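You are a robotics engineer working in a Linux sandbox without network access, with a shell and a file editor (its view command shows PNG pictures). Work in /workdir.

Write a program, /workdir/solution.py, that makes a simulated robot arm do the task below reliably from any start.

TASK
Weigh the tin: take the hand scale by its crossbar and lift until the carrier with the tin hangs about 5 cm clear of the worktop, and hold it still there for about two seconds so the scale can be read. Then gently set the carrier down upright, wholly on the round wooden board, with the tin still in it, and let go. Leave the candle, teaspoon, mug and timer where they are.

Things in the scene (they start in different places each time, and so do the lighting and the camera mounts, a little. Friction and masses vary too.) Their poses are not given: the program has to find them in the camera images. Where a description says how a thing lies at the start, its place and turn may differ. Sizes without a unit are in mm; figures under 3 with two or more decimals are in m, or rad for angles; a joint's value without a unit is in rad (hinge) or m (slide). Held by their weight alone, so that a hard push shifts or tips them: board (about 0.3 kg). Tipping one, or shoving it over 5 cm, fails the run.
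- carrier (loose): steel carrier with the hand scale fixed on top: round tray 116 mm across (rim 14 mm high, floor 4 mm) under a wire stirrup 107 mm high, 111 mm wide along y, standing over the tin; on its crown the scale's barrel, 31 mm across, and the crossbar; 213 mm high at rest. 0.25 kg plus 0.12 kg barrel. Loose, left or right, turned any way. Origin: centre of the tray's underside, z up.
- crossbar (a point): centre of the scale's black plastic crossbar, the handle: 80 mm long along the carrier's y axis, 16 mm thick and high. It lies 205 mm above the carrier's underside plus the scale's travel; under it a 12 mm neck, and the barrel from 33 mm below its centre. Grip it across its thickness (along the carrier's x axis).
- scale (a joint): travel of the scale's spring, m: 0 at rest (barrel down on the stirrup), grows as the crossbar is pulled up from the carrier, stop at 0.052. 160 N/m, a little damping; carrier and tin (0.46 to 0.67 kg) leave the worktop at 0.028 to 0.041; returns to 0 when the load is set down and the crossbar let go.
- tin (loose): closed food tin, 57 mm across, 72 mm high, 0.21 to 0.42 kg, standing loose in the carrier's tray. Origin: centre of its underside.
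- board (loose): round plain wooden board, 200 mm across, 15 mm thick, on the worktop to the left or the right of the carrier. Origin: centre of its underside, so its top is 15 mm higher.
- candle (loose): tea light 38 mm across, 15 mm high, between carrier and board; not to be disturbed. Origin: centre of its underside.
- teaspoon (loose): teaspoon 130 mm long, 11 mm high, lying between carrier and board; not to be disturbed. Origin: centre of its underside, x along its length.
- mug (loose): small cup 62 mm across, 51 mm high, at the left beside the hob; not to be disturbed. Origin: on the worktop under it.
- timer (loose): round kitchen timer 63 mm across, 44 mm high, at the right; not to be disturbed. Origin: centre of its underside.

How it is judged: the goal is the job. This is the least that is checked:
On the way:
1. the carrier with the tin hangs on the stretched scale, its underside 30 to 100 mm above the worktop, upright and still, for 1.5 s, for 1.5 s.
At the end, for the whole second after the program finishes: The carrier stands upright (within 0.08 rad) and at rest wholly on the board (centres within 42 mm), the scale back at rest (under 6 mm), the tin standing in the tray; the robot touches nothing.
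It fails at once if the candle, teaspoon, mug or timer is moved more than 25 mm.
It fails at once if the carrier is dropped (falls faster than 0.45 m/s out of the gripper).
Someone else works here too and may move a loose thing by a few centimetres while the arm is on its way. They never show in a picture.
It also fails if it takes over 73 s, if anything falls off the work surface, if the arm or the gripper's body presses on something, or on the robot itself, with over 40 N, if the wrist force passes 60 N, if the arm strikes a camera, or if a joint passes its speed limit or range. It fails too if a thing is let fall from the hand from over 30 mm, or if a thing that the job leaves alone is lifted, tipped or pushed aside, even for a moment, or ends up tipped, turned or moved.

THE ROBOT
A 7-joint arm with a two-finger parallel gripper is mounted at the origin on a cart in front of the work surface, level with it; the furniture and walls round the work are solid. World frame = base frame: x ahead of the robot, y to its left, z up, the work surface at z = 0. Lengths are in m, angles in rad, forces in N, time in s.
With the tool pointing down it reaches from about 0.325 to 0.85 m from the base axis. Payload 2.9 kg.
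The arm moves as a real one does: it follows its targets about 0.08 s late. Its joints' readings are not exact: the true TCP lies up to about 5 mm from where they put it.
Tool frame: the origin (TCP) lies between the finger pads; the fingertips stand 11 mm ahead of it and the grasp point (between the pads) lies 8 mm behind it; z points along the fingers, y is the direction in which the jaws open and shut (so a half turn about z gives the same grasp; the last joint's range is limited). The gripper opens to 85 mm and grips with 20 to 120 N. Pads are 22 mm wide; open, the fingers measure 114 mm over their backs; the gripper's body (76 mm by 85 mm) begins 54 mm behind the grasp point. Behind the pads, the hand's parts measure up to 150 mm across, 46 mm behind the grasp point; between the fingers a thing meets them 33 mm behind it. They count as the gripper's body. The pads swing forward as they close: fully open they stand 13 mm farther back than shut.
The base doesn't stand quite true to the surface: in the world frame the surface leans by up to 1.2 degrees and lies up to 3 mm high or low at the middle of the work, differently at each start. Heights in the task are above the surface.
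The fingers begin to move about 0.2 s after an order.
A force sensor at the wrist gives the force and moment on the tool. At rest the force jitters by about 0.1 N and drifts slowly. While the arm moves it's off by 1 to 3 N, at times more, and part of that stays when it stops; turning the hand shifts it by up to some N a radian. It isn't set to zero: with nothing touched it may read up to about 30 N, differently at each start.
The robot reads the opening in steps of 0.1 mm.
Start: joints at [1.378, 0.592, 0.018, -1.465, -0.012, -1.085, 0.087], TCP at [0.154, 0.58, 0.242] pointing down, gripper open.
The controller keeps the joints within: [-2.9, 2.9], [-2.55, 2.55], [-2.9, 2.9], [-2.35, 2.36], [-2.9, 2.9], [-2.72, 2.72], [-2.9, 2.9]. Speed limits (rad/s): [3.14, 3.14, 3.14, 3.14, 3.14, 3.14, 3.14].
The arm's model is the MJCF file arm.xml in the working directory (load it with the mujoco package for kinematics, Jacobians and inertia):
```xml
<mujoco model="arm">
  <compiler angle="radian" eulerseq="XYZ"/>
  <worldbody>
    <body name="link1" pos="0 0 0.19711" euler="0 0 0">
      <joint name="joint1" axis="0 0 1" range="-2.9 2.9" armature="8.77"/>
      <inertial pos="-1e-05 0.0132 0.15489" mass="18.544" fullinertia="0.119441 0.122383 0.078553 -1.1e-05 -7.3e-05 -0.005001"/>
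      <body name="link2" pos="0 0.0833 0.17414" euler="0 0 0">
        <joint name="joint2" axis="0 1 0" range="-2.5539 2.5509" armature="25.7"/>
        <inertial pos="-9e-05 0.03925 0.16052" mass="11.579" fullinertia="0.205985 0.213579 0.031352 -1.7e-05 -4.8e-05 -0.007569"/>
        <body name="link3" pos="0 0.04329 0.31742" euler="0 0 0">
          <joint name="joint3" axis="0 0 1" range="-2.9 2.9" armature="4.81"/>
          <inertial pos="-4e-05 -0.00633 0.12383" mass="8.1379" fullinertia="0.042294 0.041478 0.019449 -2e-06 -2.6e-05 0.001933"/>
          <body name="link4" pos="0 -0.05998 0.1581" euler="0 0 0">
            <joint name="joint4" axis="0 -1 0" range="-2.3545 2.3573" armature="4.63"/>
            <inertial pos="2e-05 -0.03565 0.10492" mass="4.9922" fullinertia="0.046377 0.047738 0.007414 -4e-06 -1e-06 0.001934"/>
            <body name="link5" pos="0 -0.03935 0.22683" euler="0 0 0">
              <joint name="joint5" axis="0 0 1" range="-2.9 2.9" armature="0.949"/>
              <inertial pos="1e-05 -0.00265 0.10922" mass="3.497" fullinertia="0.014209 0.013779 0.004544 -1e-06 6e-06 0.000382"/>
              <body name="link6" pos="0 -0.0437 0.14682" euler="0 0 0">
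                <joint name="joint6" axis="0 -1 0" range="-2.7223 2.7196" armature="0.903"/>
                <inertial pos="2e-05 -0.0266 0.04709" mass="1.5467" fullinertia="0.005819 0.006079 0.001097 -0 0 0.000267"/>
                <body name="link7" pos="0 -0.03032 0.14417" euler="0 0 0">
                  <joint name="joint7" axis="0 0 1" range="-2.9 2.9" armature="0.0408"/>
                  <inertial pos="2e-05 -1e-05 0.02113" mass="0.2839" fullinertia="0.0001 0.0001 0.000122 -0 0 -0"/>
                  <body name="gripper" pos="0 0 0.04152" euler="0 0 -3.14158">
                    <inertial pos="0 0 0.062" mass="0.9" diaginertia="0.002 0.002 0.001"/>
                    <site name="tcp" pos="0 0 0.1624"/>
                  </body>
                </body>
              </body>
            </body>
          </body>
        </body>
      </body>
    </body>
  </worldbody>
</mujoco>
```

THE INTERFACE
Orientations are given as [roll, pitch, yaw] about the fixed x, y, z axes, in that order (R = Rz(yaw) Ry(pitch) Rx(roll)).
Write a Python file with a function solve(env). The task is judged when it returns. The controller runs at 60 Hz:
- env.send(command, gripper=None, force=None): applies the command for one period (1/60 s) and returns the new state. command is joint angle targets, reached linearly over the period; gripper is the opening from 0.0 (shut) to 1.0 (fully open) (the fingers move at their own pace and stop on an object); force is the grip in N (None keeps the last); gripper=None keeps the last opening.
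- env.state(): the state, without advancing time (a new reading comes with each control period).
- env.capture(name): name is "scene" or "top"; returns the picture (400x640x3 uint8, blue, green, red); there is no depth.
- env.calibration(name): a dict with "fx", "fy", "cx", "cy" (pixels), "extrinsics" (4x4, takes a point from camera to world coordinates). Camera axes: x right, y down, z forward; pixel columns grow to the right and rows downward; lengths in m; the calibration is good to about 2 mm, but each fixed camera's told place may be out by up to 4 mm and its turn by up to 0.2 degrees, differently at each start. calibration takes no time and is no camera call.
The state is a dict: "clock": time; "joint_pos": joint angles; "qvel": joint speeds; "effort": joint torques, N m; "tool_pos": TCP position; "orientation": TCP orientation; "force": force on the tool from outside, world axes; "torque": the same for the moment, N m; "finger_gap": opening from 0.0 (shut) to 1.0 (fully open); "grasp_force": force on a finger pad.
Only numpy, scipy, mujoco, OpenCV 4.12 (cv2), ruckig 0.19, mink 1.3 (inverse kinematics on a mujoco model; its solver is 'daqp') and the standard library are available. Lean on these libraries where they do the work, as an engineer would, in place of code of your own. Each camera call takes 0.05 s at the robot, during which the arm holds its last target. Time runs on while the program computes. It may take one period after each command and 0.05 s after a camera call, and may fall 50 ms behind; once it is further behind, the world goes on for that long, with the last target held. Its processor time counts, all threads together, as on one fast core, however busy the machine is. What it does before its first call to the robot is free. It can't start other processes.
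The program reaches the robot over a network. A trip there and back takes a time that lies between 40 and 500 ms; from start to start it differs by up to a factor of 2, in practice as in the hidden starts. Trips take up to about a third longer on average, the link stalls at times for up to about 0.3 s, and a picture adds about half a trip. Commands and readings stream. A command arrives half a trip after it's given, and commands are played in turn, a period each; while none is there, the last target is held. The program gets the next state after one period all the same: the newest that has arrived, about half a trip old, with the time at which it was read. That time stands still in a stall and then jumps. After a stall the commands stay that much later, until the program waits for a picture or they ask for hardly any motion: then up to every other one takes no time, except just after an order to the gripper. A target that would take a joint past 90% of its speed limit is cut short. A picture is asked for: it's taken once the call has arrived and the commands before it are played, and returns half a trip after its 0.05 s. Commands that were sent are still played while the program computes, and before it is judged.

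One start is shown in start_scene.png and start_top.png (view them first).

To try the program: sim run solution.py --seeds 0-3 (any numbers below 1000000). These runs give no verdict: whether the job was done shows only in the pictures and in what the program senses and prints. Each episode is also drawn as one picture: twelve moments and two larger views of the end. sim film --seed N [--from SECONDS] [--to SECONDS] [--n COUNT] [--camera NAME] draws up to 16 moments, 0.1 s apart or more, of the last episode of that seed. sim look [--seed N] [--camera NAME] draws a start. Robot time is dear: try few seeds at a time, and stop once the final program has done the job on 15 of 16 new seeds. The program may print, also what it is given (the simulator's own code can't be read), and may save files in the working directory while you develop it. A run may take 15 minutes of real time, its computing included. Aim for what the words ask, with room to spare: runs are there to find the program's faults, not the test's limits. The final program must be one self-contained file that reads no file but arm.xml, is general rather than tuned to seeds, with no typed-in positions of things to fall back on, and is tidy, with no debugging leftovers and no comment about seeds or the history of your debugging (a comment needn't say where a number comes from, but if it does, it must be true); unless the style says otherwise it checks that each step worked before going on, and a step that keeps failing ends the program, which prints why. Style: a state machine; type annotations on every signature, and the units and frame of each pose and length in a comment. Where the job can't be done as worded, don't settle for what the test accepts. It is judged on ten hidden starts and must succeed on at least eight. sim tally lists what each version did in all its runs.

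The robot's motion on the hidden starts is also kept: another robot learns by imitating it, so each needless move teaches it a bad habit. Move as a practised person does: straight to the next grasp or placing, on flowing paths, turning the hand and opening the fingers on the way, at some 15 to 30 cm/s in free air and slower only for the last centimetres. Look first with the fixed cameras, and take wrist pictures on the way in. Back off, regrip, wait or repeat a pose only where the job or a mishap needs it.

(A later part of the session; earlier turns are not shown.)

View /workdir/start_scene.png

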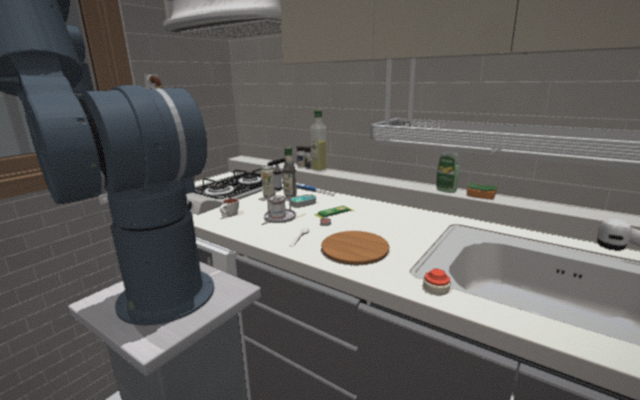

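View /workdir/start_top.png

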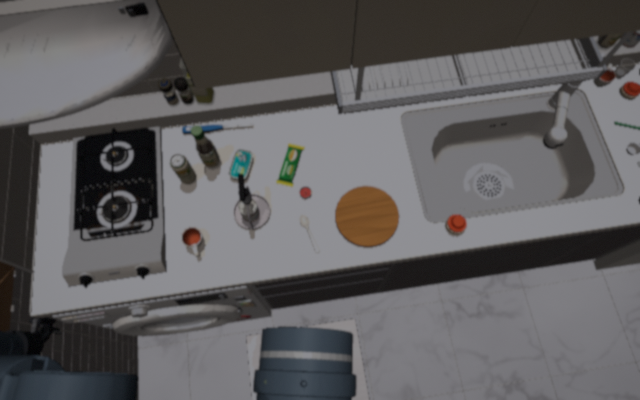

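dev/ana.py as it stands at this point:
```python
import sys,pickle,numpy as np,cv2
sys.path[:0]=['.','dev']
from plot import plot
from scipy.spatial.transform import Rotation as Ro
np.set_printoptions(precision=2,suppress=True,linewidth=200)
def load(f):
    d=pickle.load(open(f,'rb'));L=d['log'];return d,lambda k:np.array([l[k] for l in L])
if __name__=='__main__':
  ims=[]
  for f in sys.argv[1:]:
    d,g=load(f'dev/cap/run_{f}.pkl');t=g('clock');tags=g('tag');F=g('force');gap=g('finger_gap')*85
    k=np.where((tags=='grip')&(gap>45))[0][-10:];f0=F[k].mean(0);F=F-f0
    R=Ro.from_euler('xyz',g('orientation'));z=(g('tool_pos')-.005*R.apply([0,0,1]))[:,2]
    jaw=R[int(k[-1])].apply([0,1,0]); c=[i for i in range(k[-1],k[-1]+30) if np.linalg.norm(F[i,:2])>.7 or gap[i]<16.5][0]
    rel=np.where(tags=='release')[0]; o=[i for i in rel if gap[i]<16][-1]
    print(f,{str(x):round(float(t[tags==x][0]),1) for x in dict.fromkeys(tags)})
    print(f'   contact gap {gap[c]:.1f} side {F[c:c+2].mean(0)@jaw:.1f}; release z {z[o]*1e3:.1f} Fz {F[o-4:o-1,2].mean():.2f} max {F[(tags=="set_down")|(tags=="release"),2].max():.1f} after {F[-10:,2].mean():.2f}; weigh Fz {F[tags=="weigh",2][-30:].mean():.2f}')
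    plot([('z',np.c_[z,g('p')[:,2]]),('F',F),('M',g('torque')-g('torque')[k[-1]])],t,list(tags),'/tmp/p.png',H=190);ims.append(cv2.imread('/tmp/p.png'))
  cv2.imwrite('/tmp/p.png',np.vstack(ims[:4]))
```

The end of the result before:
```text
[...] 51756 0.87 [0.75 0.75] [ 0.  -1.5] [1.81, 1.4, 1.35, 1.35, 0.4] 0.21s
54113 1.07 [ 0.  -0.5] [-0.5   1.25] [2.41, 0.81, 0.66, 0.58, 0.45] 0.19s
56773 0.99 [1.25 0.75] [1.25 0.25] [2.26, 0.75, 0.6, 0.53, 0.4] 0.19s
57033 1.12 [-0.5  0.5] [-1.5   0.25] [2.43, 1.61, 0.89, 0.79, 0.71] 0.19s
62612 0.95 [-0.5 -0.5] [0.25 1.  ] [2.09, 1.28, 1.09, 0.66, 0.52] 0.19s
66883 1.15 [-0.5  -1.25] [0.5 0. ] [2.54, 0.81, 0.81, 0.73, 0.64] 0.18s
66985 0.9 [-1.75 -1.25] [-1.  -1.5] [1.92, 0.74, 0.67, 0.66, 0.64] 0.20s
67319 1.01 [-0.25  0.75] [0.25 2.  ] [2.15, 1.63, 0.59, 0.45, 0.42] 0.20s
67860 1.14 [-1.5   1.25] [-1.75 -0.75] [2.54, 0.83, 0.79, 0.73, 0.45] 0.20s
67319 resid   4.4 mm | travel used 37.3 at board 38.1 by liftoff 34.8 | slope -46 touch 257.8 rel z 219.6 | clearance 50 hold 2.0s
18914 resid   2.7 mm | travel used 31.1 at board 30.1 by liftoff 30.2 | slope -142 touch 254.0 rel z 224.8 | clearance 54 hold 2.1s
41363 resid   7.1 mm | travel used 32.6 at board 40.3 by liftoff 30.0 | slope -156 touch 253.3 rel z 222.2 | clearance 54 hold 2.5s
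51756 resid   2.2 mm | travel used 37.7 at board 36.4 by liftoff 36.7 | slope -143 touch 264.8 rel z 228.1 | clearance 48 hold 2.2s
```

View /workdir/pics/film_20_70.png

```bash
cd /workdir; python - <<'E'
import sys; sys.path[:0]=['.','dev']
from ana import *
for f,T in((51756,16.0),(41363,2.8),(18914,12.6)):
    d,g=load(f'dev/cap/run_{f}.pkl');t=g('clock');b=[p for p in d['pics'] if p['name']=='check_carrier'][0]['vars']['board']['origin']
    i=np.searchsorted(t,T);r=g('tool_pos')[i]-b;print(f,T,g('tag')[i],r*1e3,np.linalg.norm(r).round(3))
E
python dev/ana.py 51756 41363; awk 'length>100' solution.py; cat solution.py
```

View /tmp/p.png

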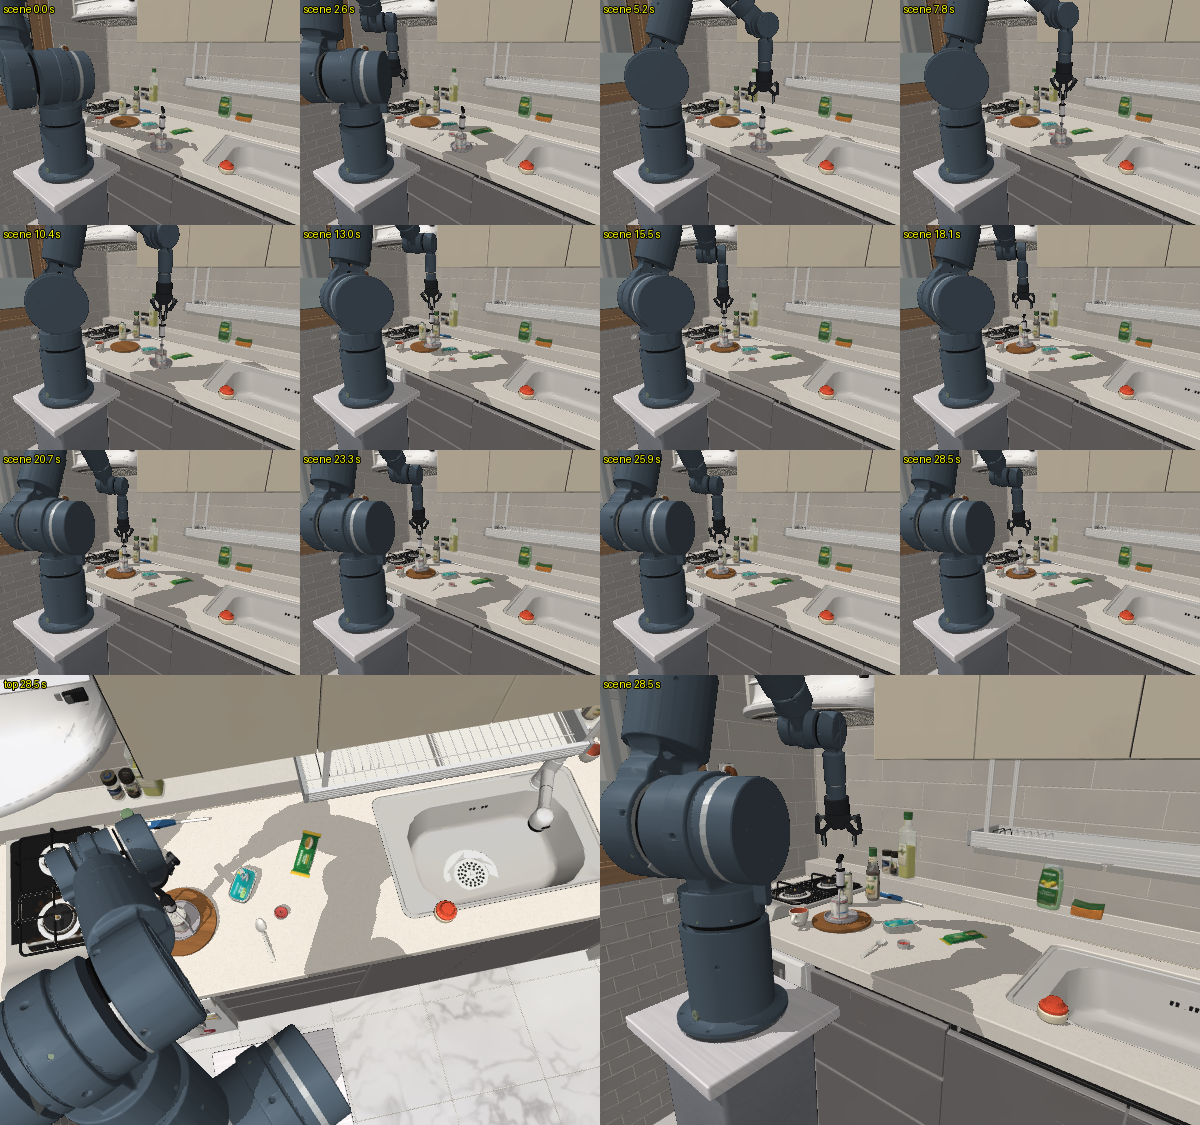

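```text
51756 16.0 set_down [  0.84   0.88 229.58] 0.23
41363 2.8 reach [-88.89  54.25 256.88] 0.277
18914 12.6 carry [ -2.63  20.47 278.93] 0.28
51756 {'reach': 0.6, 'grip': 4.7, 'lift': 6.1, 'weigh': 8.3, 'carry': 10.5, 'set_down': 14.3, 'release': 16.3}
   contact gap 17.4 side 1.1; release z 221.8 Fz -0.98 max 1.0 after 0.77; weigh Fz -7.59
41363 {'reach': 0.7, 'grip': 4.8, 'lift': 6.3, 'weigh': 8.4, 'carry': 10.9, 'check_board': 14.2, 'set_down': 15.2, 'release': 17.1}
   contact gap 16.1 side 1.3; release z 222.2 Fz -1.66 max 1.4 after 0.40; weigh Fz -6.38
"""Weigh the tin on the hand scale, then stand the carrier on the wooden board.

Lengths are in m, angles in rad, forces in N and times in s. Positions are in the world
(base) frame unless a comment names another frame.

A hand pose is the vector [x, y, z, heading, tilt, swivel]:
    x, y, z  where the crossbar's centre lies when it is gripped (m, world)
    heading  direction of the crossbar, the tool's x axis, about world z (rad)
    tilt     lean of the hand about the jaws' axis, which keeps the pads flat on the bar (rad)
    swivel   angle of joint 3, which swings the elbow and the wrist housing (rad)
"""
from __future__ import annotations

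import itertools
from collections import Counter, deque
from dataclasses import dataclass, replace
from enum import Enum, auto
from typing import Any, Callable, Iterator, Sequence

import cv2
import mink
import mujoco
import numpy as np
import ruckig
from scipy.interpolate import BPoly
from scipy.spatial.transform import Rotation

Array = np.ndarray
PERIOD = 1 / 60  # s
X, Y, Z, HEADING, TILT, SWIVEL = range(6)
UP = np.array([0.0, 0.0, 1.0])

# The carrier (m, carrier frame: origin under the tray's centre, z up) and its scale.
BAR_HEIGHT = 0.205
BAR_RADIUS, BAR_HALF_LENGTH = 0.008, 0.038  # as it looks: round, with rounded-off ends
BARREL_RADIUS, BARREL_BOTTOM, BARREL_TOP = 0.0155, 0.107, 0.172
TRAY_RADIUS, TRAY_HEIGHT = 0.058, 0.014
TIN_RADIUS, TIN_TOP = 0.0285, 0.076
SPRING_RATE = 160.0  # N/m
BARREL_WEIGHT = 0.12 * 9.81  # N
TRAVEL_RANGE = (0.028, 0.041)  # m, spring travel with the carrier hanging
BOARD_RADIUS, BOARD_HEIGHT = 0.100, 0.015  # m

# The kitchen (m, world): the free worktop that is searched, and the furniture above it.
WORKTOP_LOW, WORKTOP_HIGH = np.array([0.33, -0.45]), np.array([0.66, 0.33])
FURNITURE = {  # shape, centre, half sizes (a cylinder's are its radius and half its height)
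    "wall cabinet": (mujoco.mjtGeom.mjGEOM_BOX, (0.820, -0.475, 0.925), (0.200, 0.600, 0.400)),
    "hood": (mujoco.mjtGeom.mjGEOM_CYLINDER, (0.780, 0.410, 0.855), (0.290, 0.200, 0)),
}

# The arm's bulk as cylinders: body, the two ends of the axis (m, body frame), radius (m).
ARM_CYLINDERS = {
    "base": ("link1", (0, 0, -0.200), (0, 0, 0.150), 0.100),
    "shoulder": ("link2", (0, -0.200, 0), (0, 0.130, 0), 0.105),
    "upper arm": ("link3", (0, 0, -0.250), (0, 0, 0.100), 0.095),
    "elbow": ("link4", (0, -0.090, 0), (0, 0.170, 0), 0.080),
    "forearm root": ("link5", (0, 0, -0.190), (0, 0, -0.040), 0.066),
    "forearm": ("link5", (0, 0, -0.040), (0, 0, 0.110), 0.054),
    "wrist": ("link6", (0, -0.056, 0), (0, 0.108, 0), 0.047),
    "flange": ("link7", (0, 0, -0.110), (0, 0, 0.040), 0.033),
    "palm": ("gripper", (0, 0, 0), (0, 0, 0.100), 0.043),
    "knuckles": ("gripper", (0, -0.075, 0.095), (0, 0.075, 0.095), 0.027),
    "left finger": ("gripper", (0, 0.050, 0.110), (0, 0.050, 0.162), 0.014),
    "right finger": ("gripper", (0, -0.050, 0.110), (0, -0.050, 0.162), 0.014),
}
NEAR_FURNITURE = ("forearm root", "forearm", "wrist", "flange")
ROOM_WANTED, ROOM_NEEDED = 0.025, 0.004  # m between the arm and the furniture
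JOINT_MARGIN = 0.15  # rad between a planned pose and the joints' limits

# Vision.
BLUR_INSET = 0.6  # px: blur eats this far into a dark shape's outline
CARRIER_SEEN, BOARD_SEEN = 0.5, 0.14  # least contrast along an outline that counts as a sighting

# The grip.
GRIP_DEPTH = 0.005  # m, the crossbar's centre lies this far behind the TCP
FULL_OPENING = 0.085  # m
BAR_GAP = (0.012, 0.019)  # m, openings that mean the bar is between the pads
LIGHT_GRIP, FIRM_GRIP = 20.0, 90.0  # N

# Heights of the gripped crossbar (m, world z).
WEIGH_Z = BAR_HEIGHT + float(np.mean(TRAVEL_RANGE)) + 0.050
PLACE_Z = BAR_HEIGHT + BOARD_HEIGHT
OVER_BOARD_Z = PLACE_Z + TRAVEL_RANGE[1] + 0.017

HOVER = 0.040  # m above a grip, where the fingertips clear the crossbar
OFF_CENTRE_LIMIT = BOARD_RADIUS - TRAY_RADIUS - 0.010  # m between tray's and board's centres
READING_TIME = 2.0  # s
SWING_READINGS = 22  # about as many periods as one swing of the loaded spring lasts
MAX_TRIES = 3


@dataclass(frozen=True)
class Pace:
    """Limits along a path."""

    speed: float  # m/s
    acceleration: float  # m/s^2
    jerk: float  # m/s^3


FREE = Pace(0.28, 0.6, 2.5)
CARRYING = Pace(0.18, 0.35, 1.0)
CLOSE_BY = Pace(0.12, 0.4, 2.5)
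LIFTING = Pace(0.06, 0.15, 0.6)
LANDING = Pace(0.04, 0.08, 0.4)


class Failure(Exception):
    """The job cannot go on; the message says why."""


# ---------------------------------------------------------------------------- geometry


def cylinder(start: Sequence[float], end: Sequence[float], radius: float) -> Array:
    """Points on both rims of a cylinder (m, in the frame of its axis' ends)."""
    ends = np.array([start, end], float)
    across = np.linalg.svd(ends[1:] - ends[:1])[2][1:]
    angles = np.linspace(0, 2 * np.pi, 32, endpoint=False)
    rim = radius * np.c_[np.cos(angles), np.sin(angles)] @ across
    return (ends[:, None] + rim).reshape(-1, 3)


def crossbar(heading: float) -> Array:
    """The crossbar's shape (m, world axes, from the carrier's origin)."""
    half = BAR_HALF_LENGTH * np.array([np.cos(heading), np.sin(heading), 0.0])
    return cylinder(-half, half, BAR_RADIUS) + BAR_HEIGHT * UP


def grid(low: Sequence[float], high: Sequence[float], step: float) -> Array:
    """Points (m) at z = 0 that cover a rectangle, indexed by [x, y]."""
    xs, ys = (np.arange(a, b + step / 2, step) for a, b in zip(low, high))
    return np.stack(np.meshgrid(xs, ys, [0.0], indexing="ij"), -1)[:, :, 0]


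def square(reach: float, step: float) -> Array:
    """A list of horizontal offsets of up to `reach` along x and y."""
    return grid((-reach, -reach), (reach, reach), step).reshape(-1, 3)


def half_turns(angle: float) -> float:
    """The angle less a whole number of half turns, within +-pi/2."""
    return (angle + np.pi / 2) % np.pi - np.pi / 2


def at_height(pose: Array, z: float) -> Array:
    """The hand pose with its height replaced (m, world)."""
    return np.r_[pose[:Z], z, pose[HEADING:]]


def above(pose: Array) -> Array:
    """The hand pose that hovers over a grip."""
    return at_height(pose, pose[Z] + HOVER)


# Shapes (m, world axes, from the thing's origin).
TRAY = cylinder((0, 0, 0), TRAY_HEIGHT * UP, TRAY_RADIUS)
BARREL = cylinder(BARREL_BOTTOM * UP, BARREL_TOP * UP, BARREL_RADIUS)
TIN = cylinder(0.004 * UP, TIN_TOP * UP, TIN_RADIUS)
BOARD = cylinder((0, 0, 0), BOARD_HEIGHT * UP, BOARD_RADIUS)

CAMERA_SHIFTS = square(4.5, 0.25)[:, :2]  # px: ways in which the two cameras may disagree


# ------------------------------------------------------------------------------ vision


@dataclass(frozen=True)
class Sighting:
    """Where a thing was seen."""

    origin: Array  # m, world: centre of its underside
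    heading: float  # rad about world z: direction of the crossbar (0 for the board)
    quality: float  # mean contrast along its outline


class View:
    """A picture with its calibration, and the parts of it that the arm leaves free."""

    def __init__(self, image: Array, calibration: dict[str, Any], screens: list[Array]) -> None:
        extrinsics = np.asarray(calibration["extrinsics"])
        self.rotation, self.eye = extrinsics[:3, :3], extrinsics[:3, 3]  # camera to world, m
        self.focal = np.array([calibration["fx"], calibration["fy"]])  # px
        self.centre = np.array([calibration["cx"], calibration["cy"]])  # px
        colour = image.astype(np.float32) + 10
        blue, green, red = cv2.split(colour)
        # Logarithms make the contrasts independent of the lighting.
        self.lightness = cv2.log(cv2.max(cv2.max(blue, green), red))
        self.blueness = cv2.log(blue / red)
        self.free = np.ones(image.shape[:2], np.float32)
        for solid in screens:
            cv2.fillConvexPoly(self.free, self.silhouette(solid).round().astype(np.int32), 0.0)

    def project(self, points: Array) -> Array:
        """Pixels of world points (m)."""
        local = (points - self.eye) @ self.rotation
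        return (local[..., :2] / local[..., 2:] * self.focal + self.centre).astype(np.float32)

    def silhouette(self, solid: Array) -> Array:
        """Corners (px) of the outline of a convex solid (m, world)."""
        return cv2.convexHull(self.project(solid))[:, 0]

    def shifts(self, point: Array, offsets: Array) -> Array:
        """How far (px) a point's image moves for each offset (both m, world)."""
        return self.project(point + offsets) - self.project(point)

    def contrast(self, channel: Array, solid: Array, shifts: Array, covers: Sequence[Array] = (),
                 either_way: bool = False) -> Array:
        """How well the solid's outline, moved by each shift (px), fits a dark shape's edge.

        Outline that the covers overlap is left out, and outline behind the arm scores nothing.
        Solid and covers are in m, world.
        """
        corners = self.silhouette(solid)
        sides = np.roll(corners, -1, axis=0) - corners
        lengths = np.linalg.norm(sides, axis=1)
        ends = np.cumsum(lengths)
        along = np.arange(0.75, ends[-1], 1.5)
        side = np.searchsorted(ends, along)
        tangents = sides[side] / lengths[side, None]
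        points = corners[side] + tangents * (along - ends[side] + lengths[side])[:, None]
        normals = tangents[:, ::-1] * (1, -1)
        points = points - BLUR_INSET * normals
        for cover in covers:
            hull = self.silhouette(cover)
            keep = [cv2.pointPolygonTest(hull, point, True) < -0.5 for point in points + normals]
            points, normals = points[keep], normals[keep]
        moved = points + shifts[:, None]
        step = sample(channel, moved + normals) - sample(channel, moved - normals)
        step = np.abs(step) if either_way else np.maximum(step, 0)
        # The root favours a long weak edge over a short strong one.
        evidence = np.sqrt(step + 0.05) - np.sqrt(0.05)
        return (evidence * sample(self.free, moved + normals)).mean(axis=1)


def sample(channel: Array, pixels: Array) -> Array:
    """The channel's values at a 2-D array of pixel positions."""
    return cv2.remap(channel, pixels.astype(np.float32), None, cv2.INTER_LINEAR,
                     borderMode=cv2.BORDER_REPLICATE)


def ring_filter(plan: Array, step: float, weights: dict[float, float]) -> Array:
    """Weighted sum of a plan view's means over circles, by radius (m), about each point."""
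    cells = int(max(weights) / step) + 3
    distance = np.hypot(*np.mgrid[-cells:cells + 1, -cells:cells + 1]) * step
    rings = [np.exp(-0.5 * ((distance - radius) / (0.8 * step)) ** 2) for radius in weights]
    kernel = sum(weight * ring / ring.sum() for ring, weight in zip(rings, weights.values()))
    return cv2.filter2D(plan, -1, kernel.astype(np.float32))


def peaks(scores: Array, count: int) -> list[tuple[int, ...]]:
    """Indices of the highest local maxima of a score map."""
    found = np.argwhere(scores == cv2.dilate(scores, np.ones((7, 7), np.uint8)))
    return [tuple(index) for index in found[np.argsort(-scores[tuple(found.T)])[:count]]]


def bar_fit(view: View, origin: Array, heading: float, shifts: Array) -> Array:
    """Contrast of the crossbar for each shift (px) of a carrier at origin (m, world)."""
    return view.contrast(view.lightness, crossbar(heading) + origin, shifts, [BARREL + origin])


def body_fit(view: View, origin: Array, tray_shifts: Array, barrel_shifts: Array) -> Array:
    """Contrast of tray and barrel for each shift (px) of a carrier at origin (m, world)."""
    # The tray is darker than the worktop, but may be lighter than the board.
    tray = view.contrast(view.lightness, TRAY + origin, tray_shifts,
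                         [TIN + origin, BARREL + origin], either_way=origin[Z] > 0)
    barrel = view.contrast(view.lightness, BARREL + origin, barrel_shifts, either_way=True)
    return tray + 0.4 * barrel


def carrier_scores(view: View, origin: Array, headings: Sequence[float], offsets: Array,
                   body_weight: float) -> Array:
    """The carrier's contrast by heading (rad) and by offset from origin (m, world)."""
    tray, barrel, bar = (view.shifts(origin + height * UP, offsets)
                         for height in (0.0, BARREL_TOP, BAR_HEIGHT))
    bars = np.array([bar_fit(view, origin, heading, bar) for heading in headings])
    return bars + body_weight * body_fit(view, origin, tray, barrel)


def fit_carrier(view: View, origin: Array, headings: Sequence[float], offsets: Array,
                body_weight: float) -> Sighting:
    """The best carrier pose among the headings (rad) and the offsets from origin (m, world)."""
    scores = carrier_scores(view, origin, headings, offsets, body_weight)
    turn, place = np.unravel_index(scores.argmax(), scores.shape)
    return Sighting(origin + offsets[place], float(headings[turn]), float(scores.max()))


def rough_carrier(view: View, guess: Array) -> Sighting:
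    """The carrier's pose, at any heading, near a guessed origin (m, world)."""
    return fit_carrier(view, guess, np.radians(np.arange(0, 180, 10)), square(0.009, 0.003), 1.0)


def fine_carrier(view: View, rough: Sighting, body_weight: float) -> Sighting:
    """A rough pose refined to a millimetre."""
    headings = rough.heading + np.radians(np.arange(-9, 10, 1.5))
    return fit_carrier(view, rough.origin, headings, square(0.005, 0.001), body_weight)


def register_carrier(scene: View, carrier: Sighting) -> tuple[Array, float]:
    """The shift (px) that lays the top camera's carrier on the scene camera's, and the contrast."""
    scores = (bar_fit(scene, carrier.origin, carrier.heading, CAMERA_SHIFTS)
              + body_fit(scene, carrier.origin, CAMERA_SHIFTS, CAMERA_SHIFTS))
    return CAMERA_SHIFTS[scores.argmax()], float(scores.max())


def find_carrier(top: View, scene: View) -> Sighting:
    """Search the worktop for the tray's thin ring with something black above its centre.

    The top camera proposes places and measures the pose; both cameras choose among the places.
    """
    step, border = 0.003, 24  # m, cells
    plan = grid(WORKTOP_LOW - border * step, WORKTOP_HIGH + border * step, step)
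    lines = cv2.morphologyEx(top.lightness, cv2.MORPH_BLACKHAT, np.ones((5, 5), np.uint8))
    lines = sample(np.minimum(lines, 0.25), top.project(plan + TRAY_HEIGHT / 2 * UP))
    ring = ring_filter(lines, step, {TRAY_RADIUS - 0.002: 1.0, TRAY_RADIUS + 0.007: -0.6,
< truncated lines 323-546 >
... -> float:
        """Mean of the latest readings of the force on the tool along world z (N)."""
        return float(self.recent("force", count)[:, Z].mean())

    def step(self, pose: Array) -> None:
        """Command a hand pose for one period."""
        if not np.array_equal(pose, self.pose):
            self.pose = pose
            self.joints = self.kinematics.joints(pose, self.joints, 2)
            self.trim = 0.92 * self.trim
        self.state = self.env.send(self.joints + self.trim, *self.order)
        self.order = (None, None)
        if self.state["clock"] > self.readings[-1]["clock"]:
            self.readings.append(self.state)

    def fingers(self, opening: float, force: float) -> None:
        """Send an opening (0 to 1) and a grip force (N) with the next command, if they are new."""
        if (opening, force) != self.last_order:
            self.order = self.last_order = (opening, force)

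    def move(self, goal: Array, pace: Pace, bow: Sequence[float] = (0, 0, 0)) -> None:
        """Move to a hand pose along an arc that bows out by `bow` (m, world)."""
        for pose in sweep(self.pose, goal, bow, pace):
            self.step(pose)

    def wait(self, until: Callable[[], bool], limit: float) -> bool:
        """Hold the pose until the condition is met, for at most `limit` s; True if it was."""
        for _ in range(round(limit / PERIOD)):
            if until():
                return True
            self.step(self.pose)
        return False

    def look(self, camera: str, shift: Sequence[float] = (0, 0),
             screens: Sequence[Array] = ()) -> View:
        """A picture, its calibration moved by `shift` (px), less the arm and screens (m, world)."""
        image, calibration = self.env.capture(camera), self.env.calibration(camera)
        calibration = dict(calibration, cx=calibration["cx"] + shift[0],
                           cy=calibration["cy"] + shift[1])
        return View(image, calibration, [*self.kinematics.bulk(self.joints), *screens])


# --------------------------------------------------------------------------------- job


class State(Enum):
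    SURVEY = auto()
    REACH = auto()
    CHECK_CARRIER = auto()
    GRIP = auto()
    LIFT = auto()
    WEIGH = auto()
    CARRY = auto()
    CHECK_BOARD = auto()
    SET_DOWN = auto()
    RELEASE = auto()
    VERIFY = auto()
    DONE = auto()


class Job:
    """The state machine: each state's method does a step, checks it and names the next."""

    carrier: Sighting
    board: Sighting
    carrier_shift: Array  # px, the scene camera's disagreement with the top one at the carrier
    board_shift: Array  # px, the same at the board
    grasp: Array  # hand pose
    placing: Array  # hand pose
    empty_force: float  # N, world z: the wrist's reading with nothing in the hand
    travel: float  # m, the spring's stretch with the carrier hanging

    def __init__(self, env: Any) -> None:
        kinematics = Kinematics()
        self.robot = Robot(env, kinematics)
        self.planner = Planner(kinematics, self.robot.joints)
        self.setbacks: Counter[str] = Counter()
        self.weighed = False

    def run(self) -> None:
        """Go through the states until the job is done."""
        steps = {
            State.SURVEY: self.survey, State.REACH: self.reach,
            State.CHECK_CARRIER: self.check_carrier, State.GRIP: self.grip,
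            State.LIFT: self.lift, State.WEIGH: self.weigh, State.CARRY: self.carry,
            State.CHECK_BOARD: self.check_board, State.SET_DOWN: self.set_down,
            State.RELEASE: self.release, State.VERIFY: self.verify,
        }
        state = State.SURVEY
        while state is not State.DONE:
            state = steps[state]()

    def setback(self, reason: str) -> None:
        """Note a failed step, and give up if it keeps failing."""
        self.setbacks[reason] += 1
        if self.setbacks[reason] >= MAX_TRIES:
            raise Failure(f"{reason} ({MAX_TRIES} tries)")
        print(f"Trying again: {reason}.")

    def holds_bar(self) -> bool:
        """Whether the pads press on something as thick as the crossbar."""
        return BAR_GAP[0] < self.robot.gap() < BAR_GAP[1] and self.robot.state["grasp_force"] > 10

    def load(self) -> float:
        """The weight (N) on the hand, over about one swing of the spring."""
        return self.empty_force - self.robot.lift_force(SWING_READINGS)

    def stirs(self) -> bool:
        """Whether the load has bobbed (N) or swayed (N m) within about one swing of the spring."""
        return (self.robot.recent("force", SWING_READINGS)[:, Z].std() > 0.25
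                or self.robot.recent("torque", SWING_READINGS).std(axis=0).max() > 0.05)

    def survey(self) -> State:
        """Find carrier and board with the arm out of the way."""
        top, scene = self.robot.look("top"), self.robot.look("scene")
        self.carrier, self.board = find_carrier(top, scene), find_board(top)
        if self.carrier.quality < CARRIER_SEEN or self.board.quality < BOARD_SEEN:
            self.setback("the cameras do not show both carrier and board")
            return State.SURVEY
        self.carrier_shift = register_carrier(scene, self.carrier)[0]
        self.board_shift = register_board(scene, self.board)
        # A heading near the things' mean bearing keeps the last joint near mid-range.
        middle = (self.carrier.origin + self.board.origin) / 2
        self.grasp = self.planner.grasp(self.carrier, self.board, np.arctan2(middle[Y], middle[X]))
        return State.REACH

    def reach(self) -> State:
        """Swing round the base to just above the crossbar, turning the hand on the way."""
        middle = (self.robot.pose[:2] + self.grasp[:2]) / 2
        radius = np.linalg.norm(middle)
        # Half way, the path keeps a distance from the base that also clears the hood.
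        outward = (np.clip(radius, 0.43, 0.46) - radius) * middle / radius  # m, world
        self.robot.fingers(1.0, LIGHT_GRIP)
        self.robot.move(above(self.grasp), FREE, bow=(*outward, 0.018))
        return State.CHECK_CARRIER

    def check_carrier(self) -> State:
        """Look again, since the carrier may have been moved, and adapt the grasp if it was."""
        last = self.carrier
        seen = follow_carrier(self.robot.look("scene", self.carrier_shift), last)
        if seen.quality < CARRIER_SEEN:
            self.setback("the carrier is not near where it stood")
            return State.CHECK_CARRIER
        moved = np.linalg.norm(seen.origin - last.origin)  # m
        turned = half_turns(seen.heading - last.heading)  # rad
        if moved < 0.007 and abs(turned) < 0.3:
            return State.GRIP
        print(f"The carrier is {1000 * moved:.0f} mm from where it was, turned {turned:.2f} rad.")
        self.carrier = seen
        self.grasp = self.planner.grasp(seen, self.board, self.grasp[HEADING])
        return State.GRIP

    def grip(self) -> State:
        """Lower the fingers astride the crossbar and close them."""
        robot = self.robot
        free_force = robot.env.state()["force"]  # N, world axes
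        # The hand lines up with the bar before the fingers come down beside it.
        bow = np.r_[self.grasp[:2] - robot.pose[:2], robot.pose[Z] - self.grasp[Z]] / 4
        for pose in sweep(robot.pose, self.grasp, bow, CLOSE_BY):
            if pose[Z] < self.grasp[Z] + 0.005:
                robot.fingers(0.0, LIGHT_GRIP)
            robot.step(pose)
            if np.linalg.norm(robot.recent("force", 2).mean(axis=0) - free_force) > 10:
                return self.back_off("the fingers met something on the way down")
        robot.wait(lambda: robot.gap() < 0.04, 2.0)
        self.empty_force = robot.lift_force(10)
        if not robot.wait(self.holds_bar, 1.2):
            return self.back_off("the fingers did not close on the crossbar")
        return State.LIFT

    def let_go(self) -> None:
        """Open the fingers and wait until they are clear of the bar."""
        self.robot.fingers(1.0, LIGHT_GRIP)
        if not self.robot.wait(lambda: self.robot.gap() > 0.025, 4.0):
            raise Failure("the fingers do not open")

    def back_off(self, reason: str) -> State:
        """Let go and rise above the crossbar for another look."""
        self.let_go()
        self.robot.move(at_height(self.robot.pose, self.grasp[Z] + HOVER), CLOSE_BY)
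        self.setback(reason)
        return State.CHECK_CARRIER

    def lift(self) -> State:
        """Stretch the spring and raise the carrier, then check that it hangs from the hand."""
        robot = self.robot
        raised = at_height(self.grasp, OVER_BOARD_Z if self.weighed else WEIGH_Z)
        for pose in sweep(robot.pose, raised, (0, 0, 0), LIFTING):
            # Tightening pushes the pads forward, so it waits until the spring has some give.
            if pose[Z] > self.grasp[Z] + 0.012:
                robot.fingers(0.0, FIRM_GRIP)
            robot.step(pose)
        robot.wait(lambda: np.abs(robot.state["joint_pos"] - robot.joints).max() < 0.002, 1.0)
        if not self.holds_bar() or self.load() < 3.0:
            robot.move(at_height(self.grasp, self.grasp[Z] + 0.004), LANDING)
            return self.back_off("the carrier did not come up with the crossbar")
        return State.CARRY if self.weighed else State.WEIGH

    def weigh(self) -> State:
        """Hold the carrier still for the reading, and begin again if it stirs."""
        robot = self.robot
        robot.wait(lambda: np.abs(robot.state["qvel"]).max() < 0.012, 0.3)
        robot.stay_put()
        start = still_since = robot.state["clock"]
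        while robot.state["clock"] < still_since + READING_TIME:
            robot.step(robot.pose)
            if self.stirs():
                still_since = robot.state["clock"]
            if still_since > start + 15.0:
                raise Failure("the carrier does not hang still")
        self.weighed = True
        self.travel = float(np.clip((self.load() - BARREL_WEIGHT) / SPRING_RATE, *TRAVEL_RANGE))
        print(f"The scale hung still for {READING_TIME:.0f} s, "
              f"stretched by about {1000 * self.travel:.0f} mm.")
        return State.CARRY

    def carry(self) -> State:
        """Carry the load in a low arc to just above the board."""
        self.placing = self.planner.placing(self.grasp, self.board)[0]
        rise = 0.035 * np.linalg.norm(self.placing[:2] - self.grasp[:2])  # m
        self.robot.move(at_height(self.placing, OVER_BOARD_Z), CARRYING, bow=(0, 0, rise))
        if not self.holds_bar():
            raise Failure("the crossbar slipped from the fingers")
        return State.CHECK_BOARD

    def check_board(self) -> State:
        """Look again, since the board may have been moved, and adapt the placing if it was."""
        hanging = self.robot.pose[:3] - (BAR_HEIGHT + self.travel) * UP  # m, world
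        scene = self.robot.look("scene", self.board_shift, [TRAY + hanging, TIN + hanging])
        seen = follow_board(scene, self.board.origin, reach=0.08)
        if seen.quality < BOARD_SEEN:
            self.setback("the board is not near where it lay")
            return State.CHECK_BOARD
        moved = np.linalg.norm(seen.origin - self.board.origin)
        if moved > 0.010:
            print(f"The board is {1000 * moved:.0f} mm from where it was.")
            self.board = seen
            self.placing = self.planner.placing(self.placing, seen)[0]
            self.robot.move(at_height(self.placing, OVER_BOARD_Z), CARRYING)
        return State.SET_DOWN

    def set_down(self) -> State:
        """Land the tray and go on down until the spring is all but slack.

        Below that point the barrel sits on the stirrup and the force rises steeply, so the end
        is foretold from the way the spring unloads rather than felt for.
        """
        robot = self.robot
        short = 0.002  # m of travel left when the fingers let go
        descent = Profile(robot.pose[Z], robot.pose[Z], LANDING)
        hanging: list[float] = []  # N, world z: readings from before the tray can have landed
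        slack: deque[float] = deque(maxlen=12)  # m, world z: the spring is slack no higher up
        while robot.pose[Z] > PLACE_Z - 0.025:
            height, force = robot.bar_position()[Z], robot.lift_force(1)
            if height > PLACE_Z + self.travel + 0.010 or not hanging:
                hanging.append(force)
            unloaded = (force - np.mean(hanging)) / SPRING_RATE  # m of travel given back
            slack.append(height - (self.travel - unloaded))
            goal = float(np.median(slack)) + short
            landed = goal > height - self.travel / 2 and unloaded > self.travel / 2
            if landed:
                robot.fingers(0.0, LIGHT_GRIP)
                if robot.pose[Z] < goal + 0.0005:
                    return State.RELEASE
            descent.aim(min(goal, robot.pose[Z]))
            z = min(max(descent.advance()[0], goal), robot.pose[Z])
            robot.step(at_height(self.placing, z))
        raise Failure("the board does not take the carrier's weight")

    def release(self) -> State:
        """Let go and lift the fingers clear."""
        self.let_go()
        self.robot.move(above(self.robot.pose), CLOSE_BY)
        return State.VERIFY

    def verify(self) -> State:
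        """Check in a picture that the carrier stands wholly on the board; if not, shift it."""
        scene = self.robot.look("scene", self.board_shift)
        let_go_at = np.r_[self.placing[:2], BOARD_HEIGHT]  # m, world
        seen = fit_carrier(scene, let_go_at, [self.placing[HEADING]], square(0.03, 0.002), 0.5)
        board = follow_board(scene, self.board.origin, reach=0.08)
        if seen.quality < CARRIER_SEEN or board.quality < BOARD_SEEN:
            self.setback("the carrier is not seen standing on the board")
            return State.VERIFY
        off_centre = np.linalg.norm((seen.origin - board.origin)[:2])
        if off_centre < OFF_CENTRE_LIMIT:
            print(f"Done: the carrier stands {1000 * off_centre:.0f} mm from the board's centre.")
            return State.DONE
        self.setback("the carrier stands too near the board's edge")
        # Across the bar the jaws have centred the carrier; along it only the picture can tell.
        along = np.array([np.cos(seen.heading), np.sin(seen.heading), 0.0])
        origin = let_go_at + along * (along @ (seen.origin - let_go_at))  # m, world
        self.carrier = Sighting(origin, seen.heading, seen.quality)
        self.board, self.carrier_shift = board, self.board_shift
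        self.grasp = self.planner.grasp(self.carrier, board, seen.heading)
        return State.GRIP


def solve(env: Any) -> None:
    """Do the job, or say why it could not be done."""
    cv2.setNumThreads(1)
    try:
        Job(env).run()
    except Failure as failure:
        print(f"Stopped: {failure}.")
```

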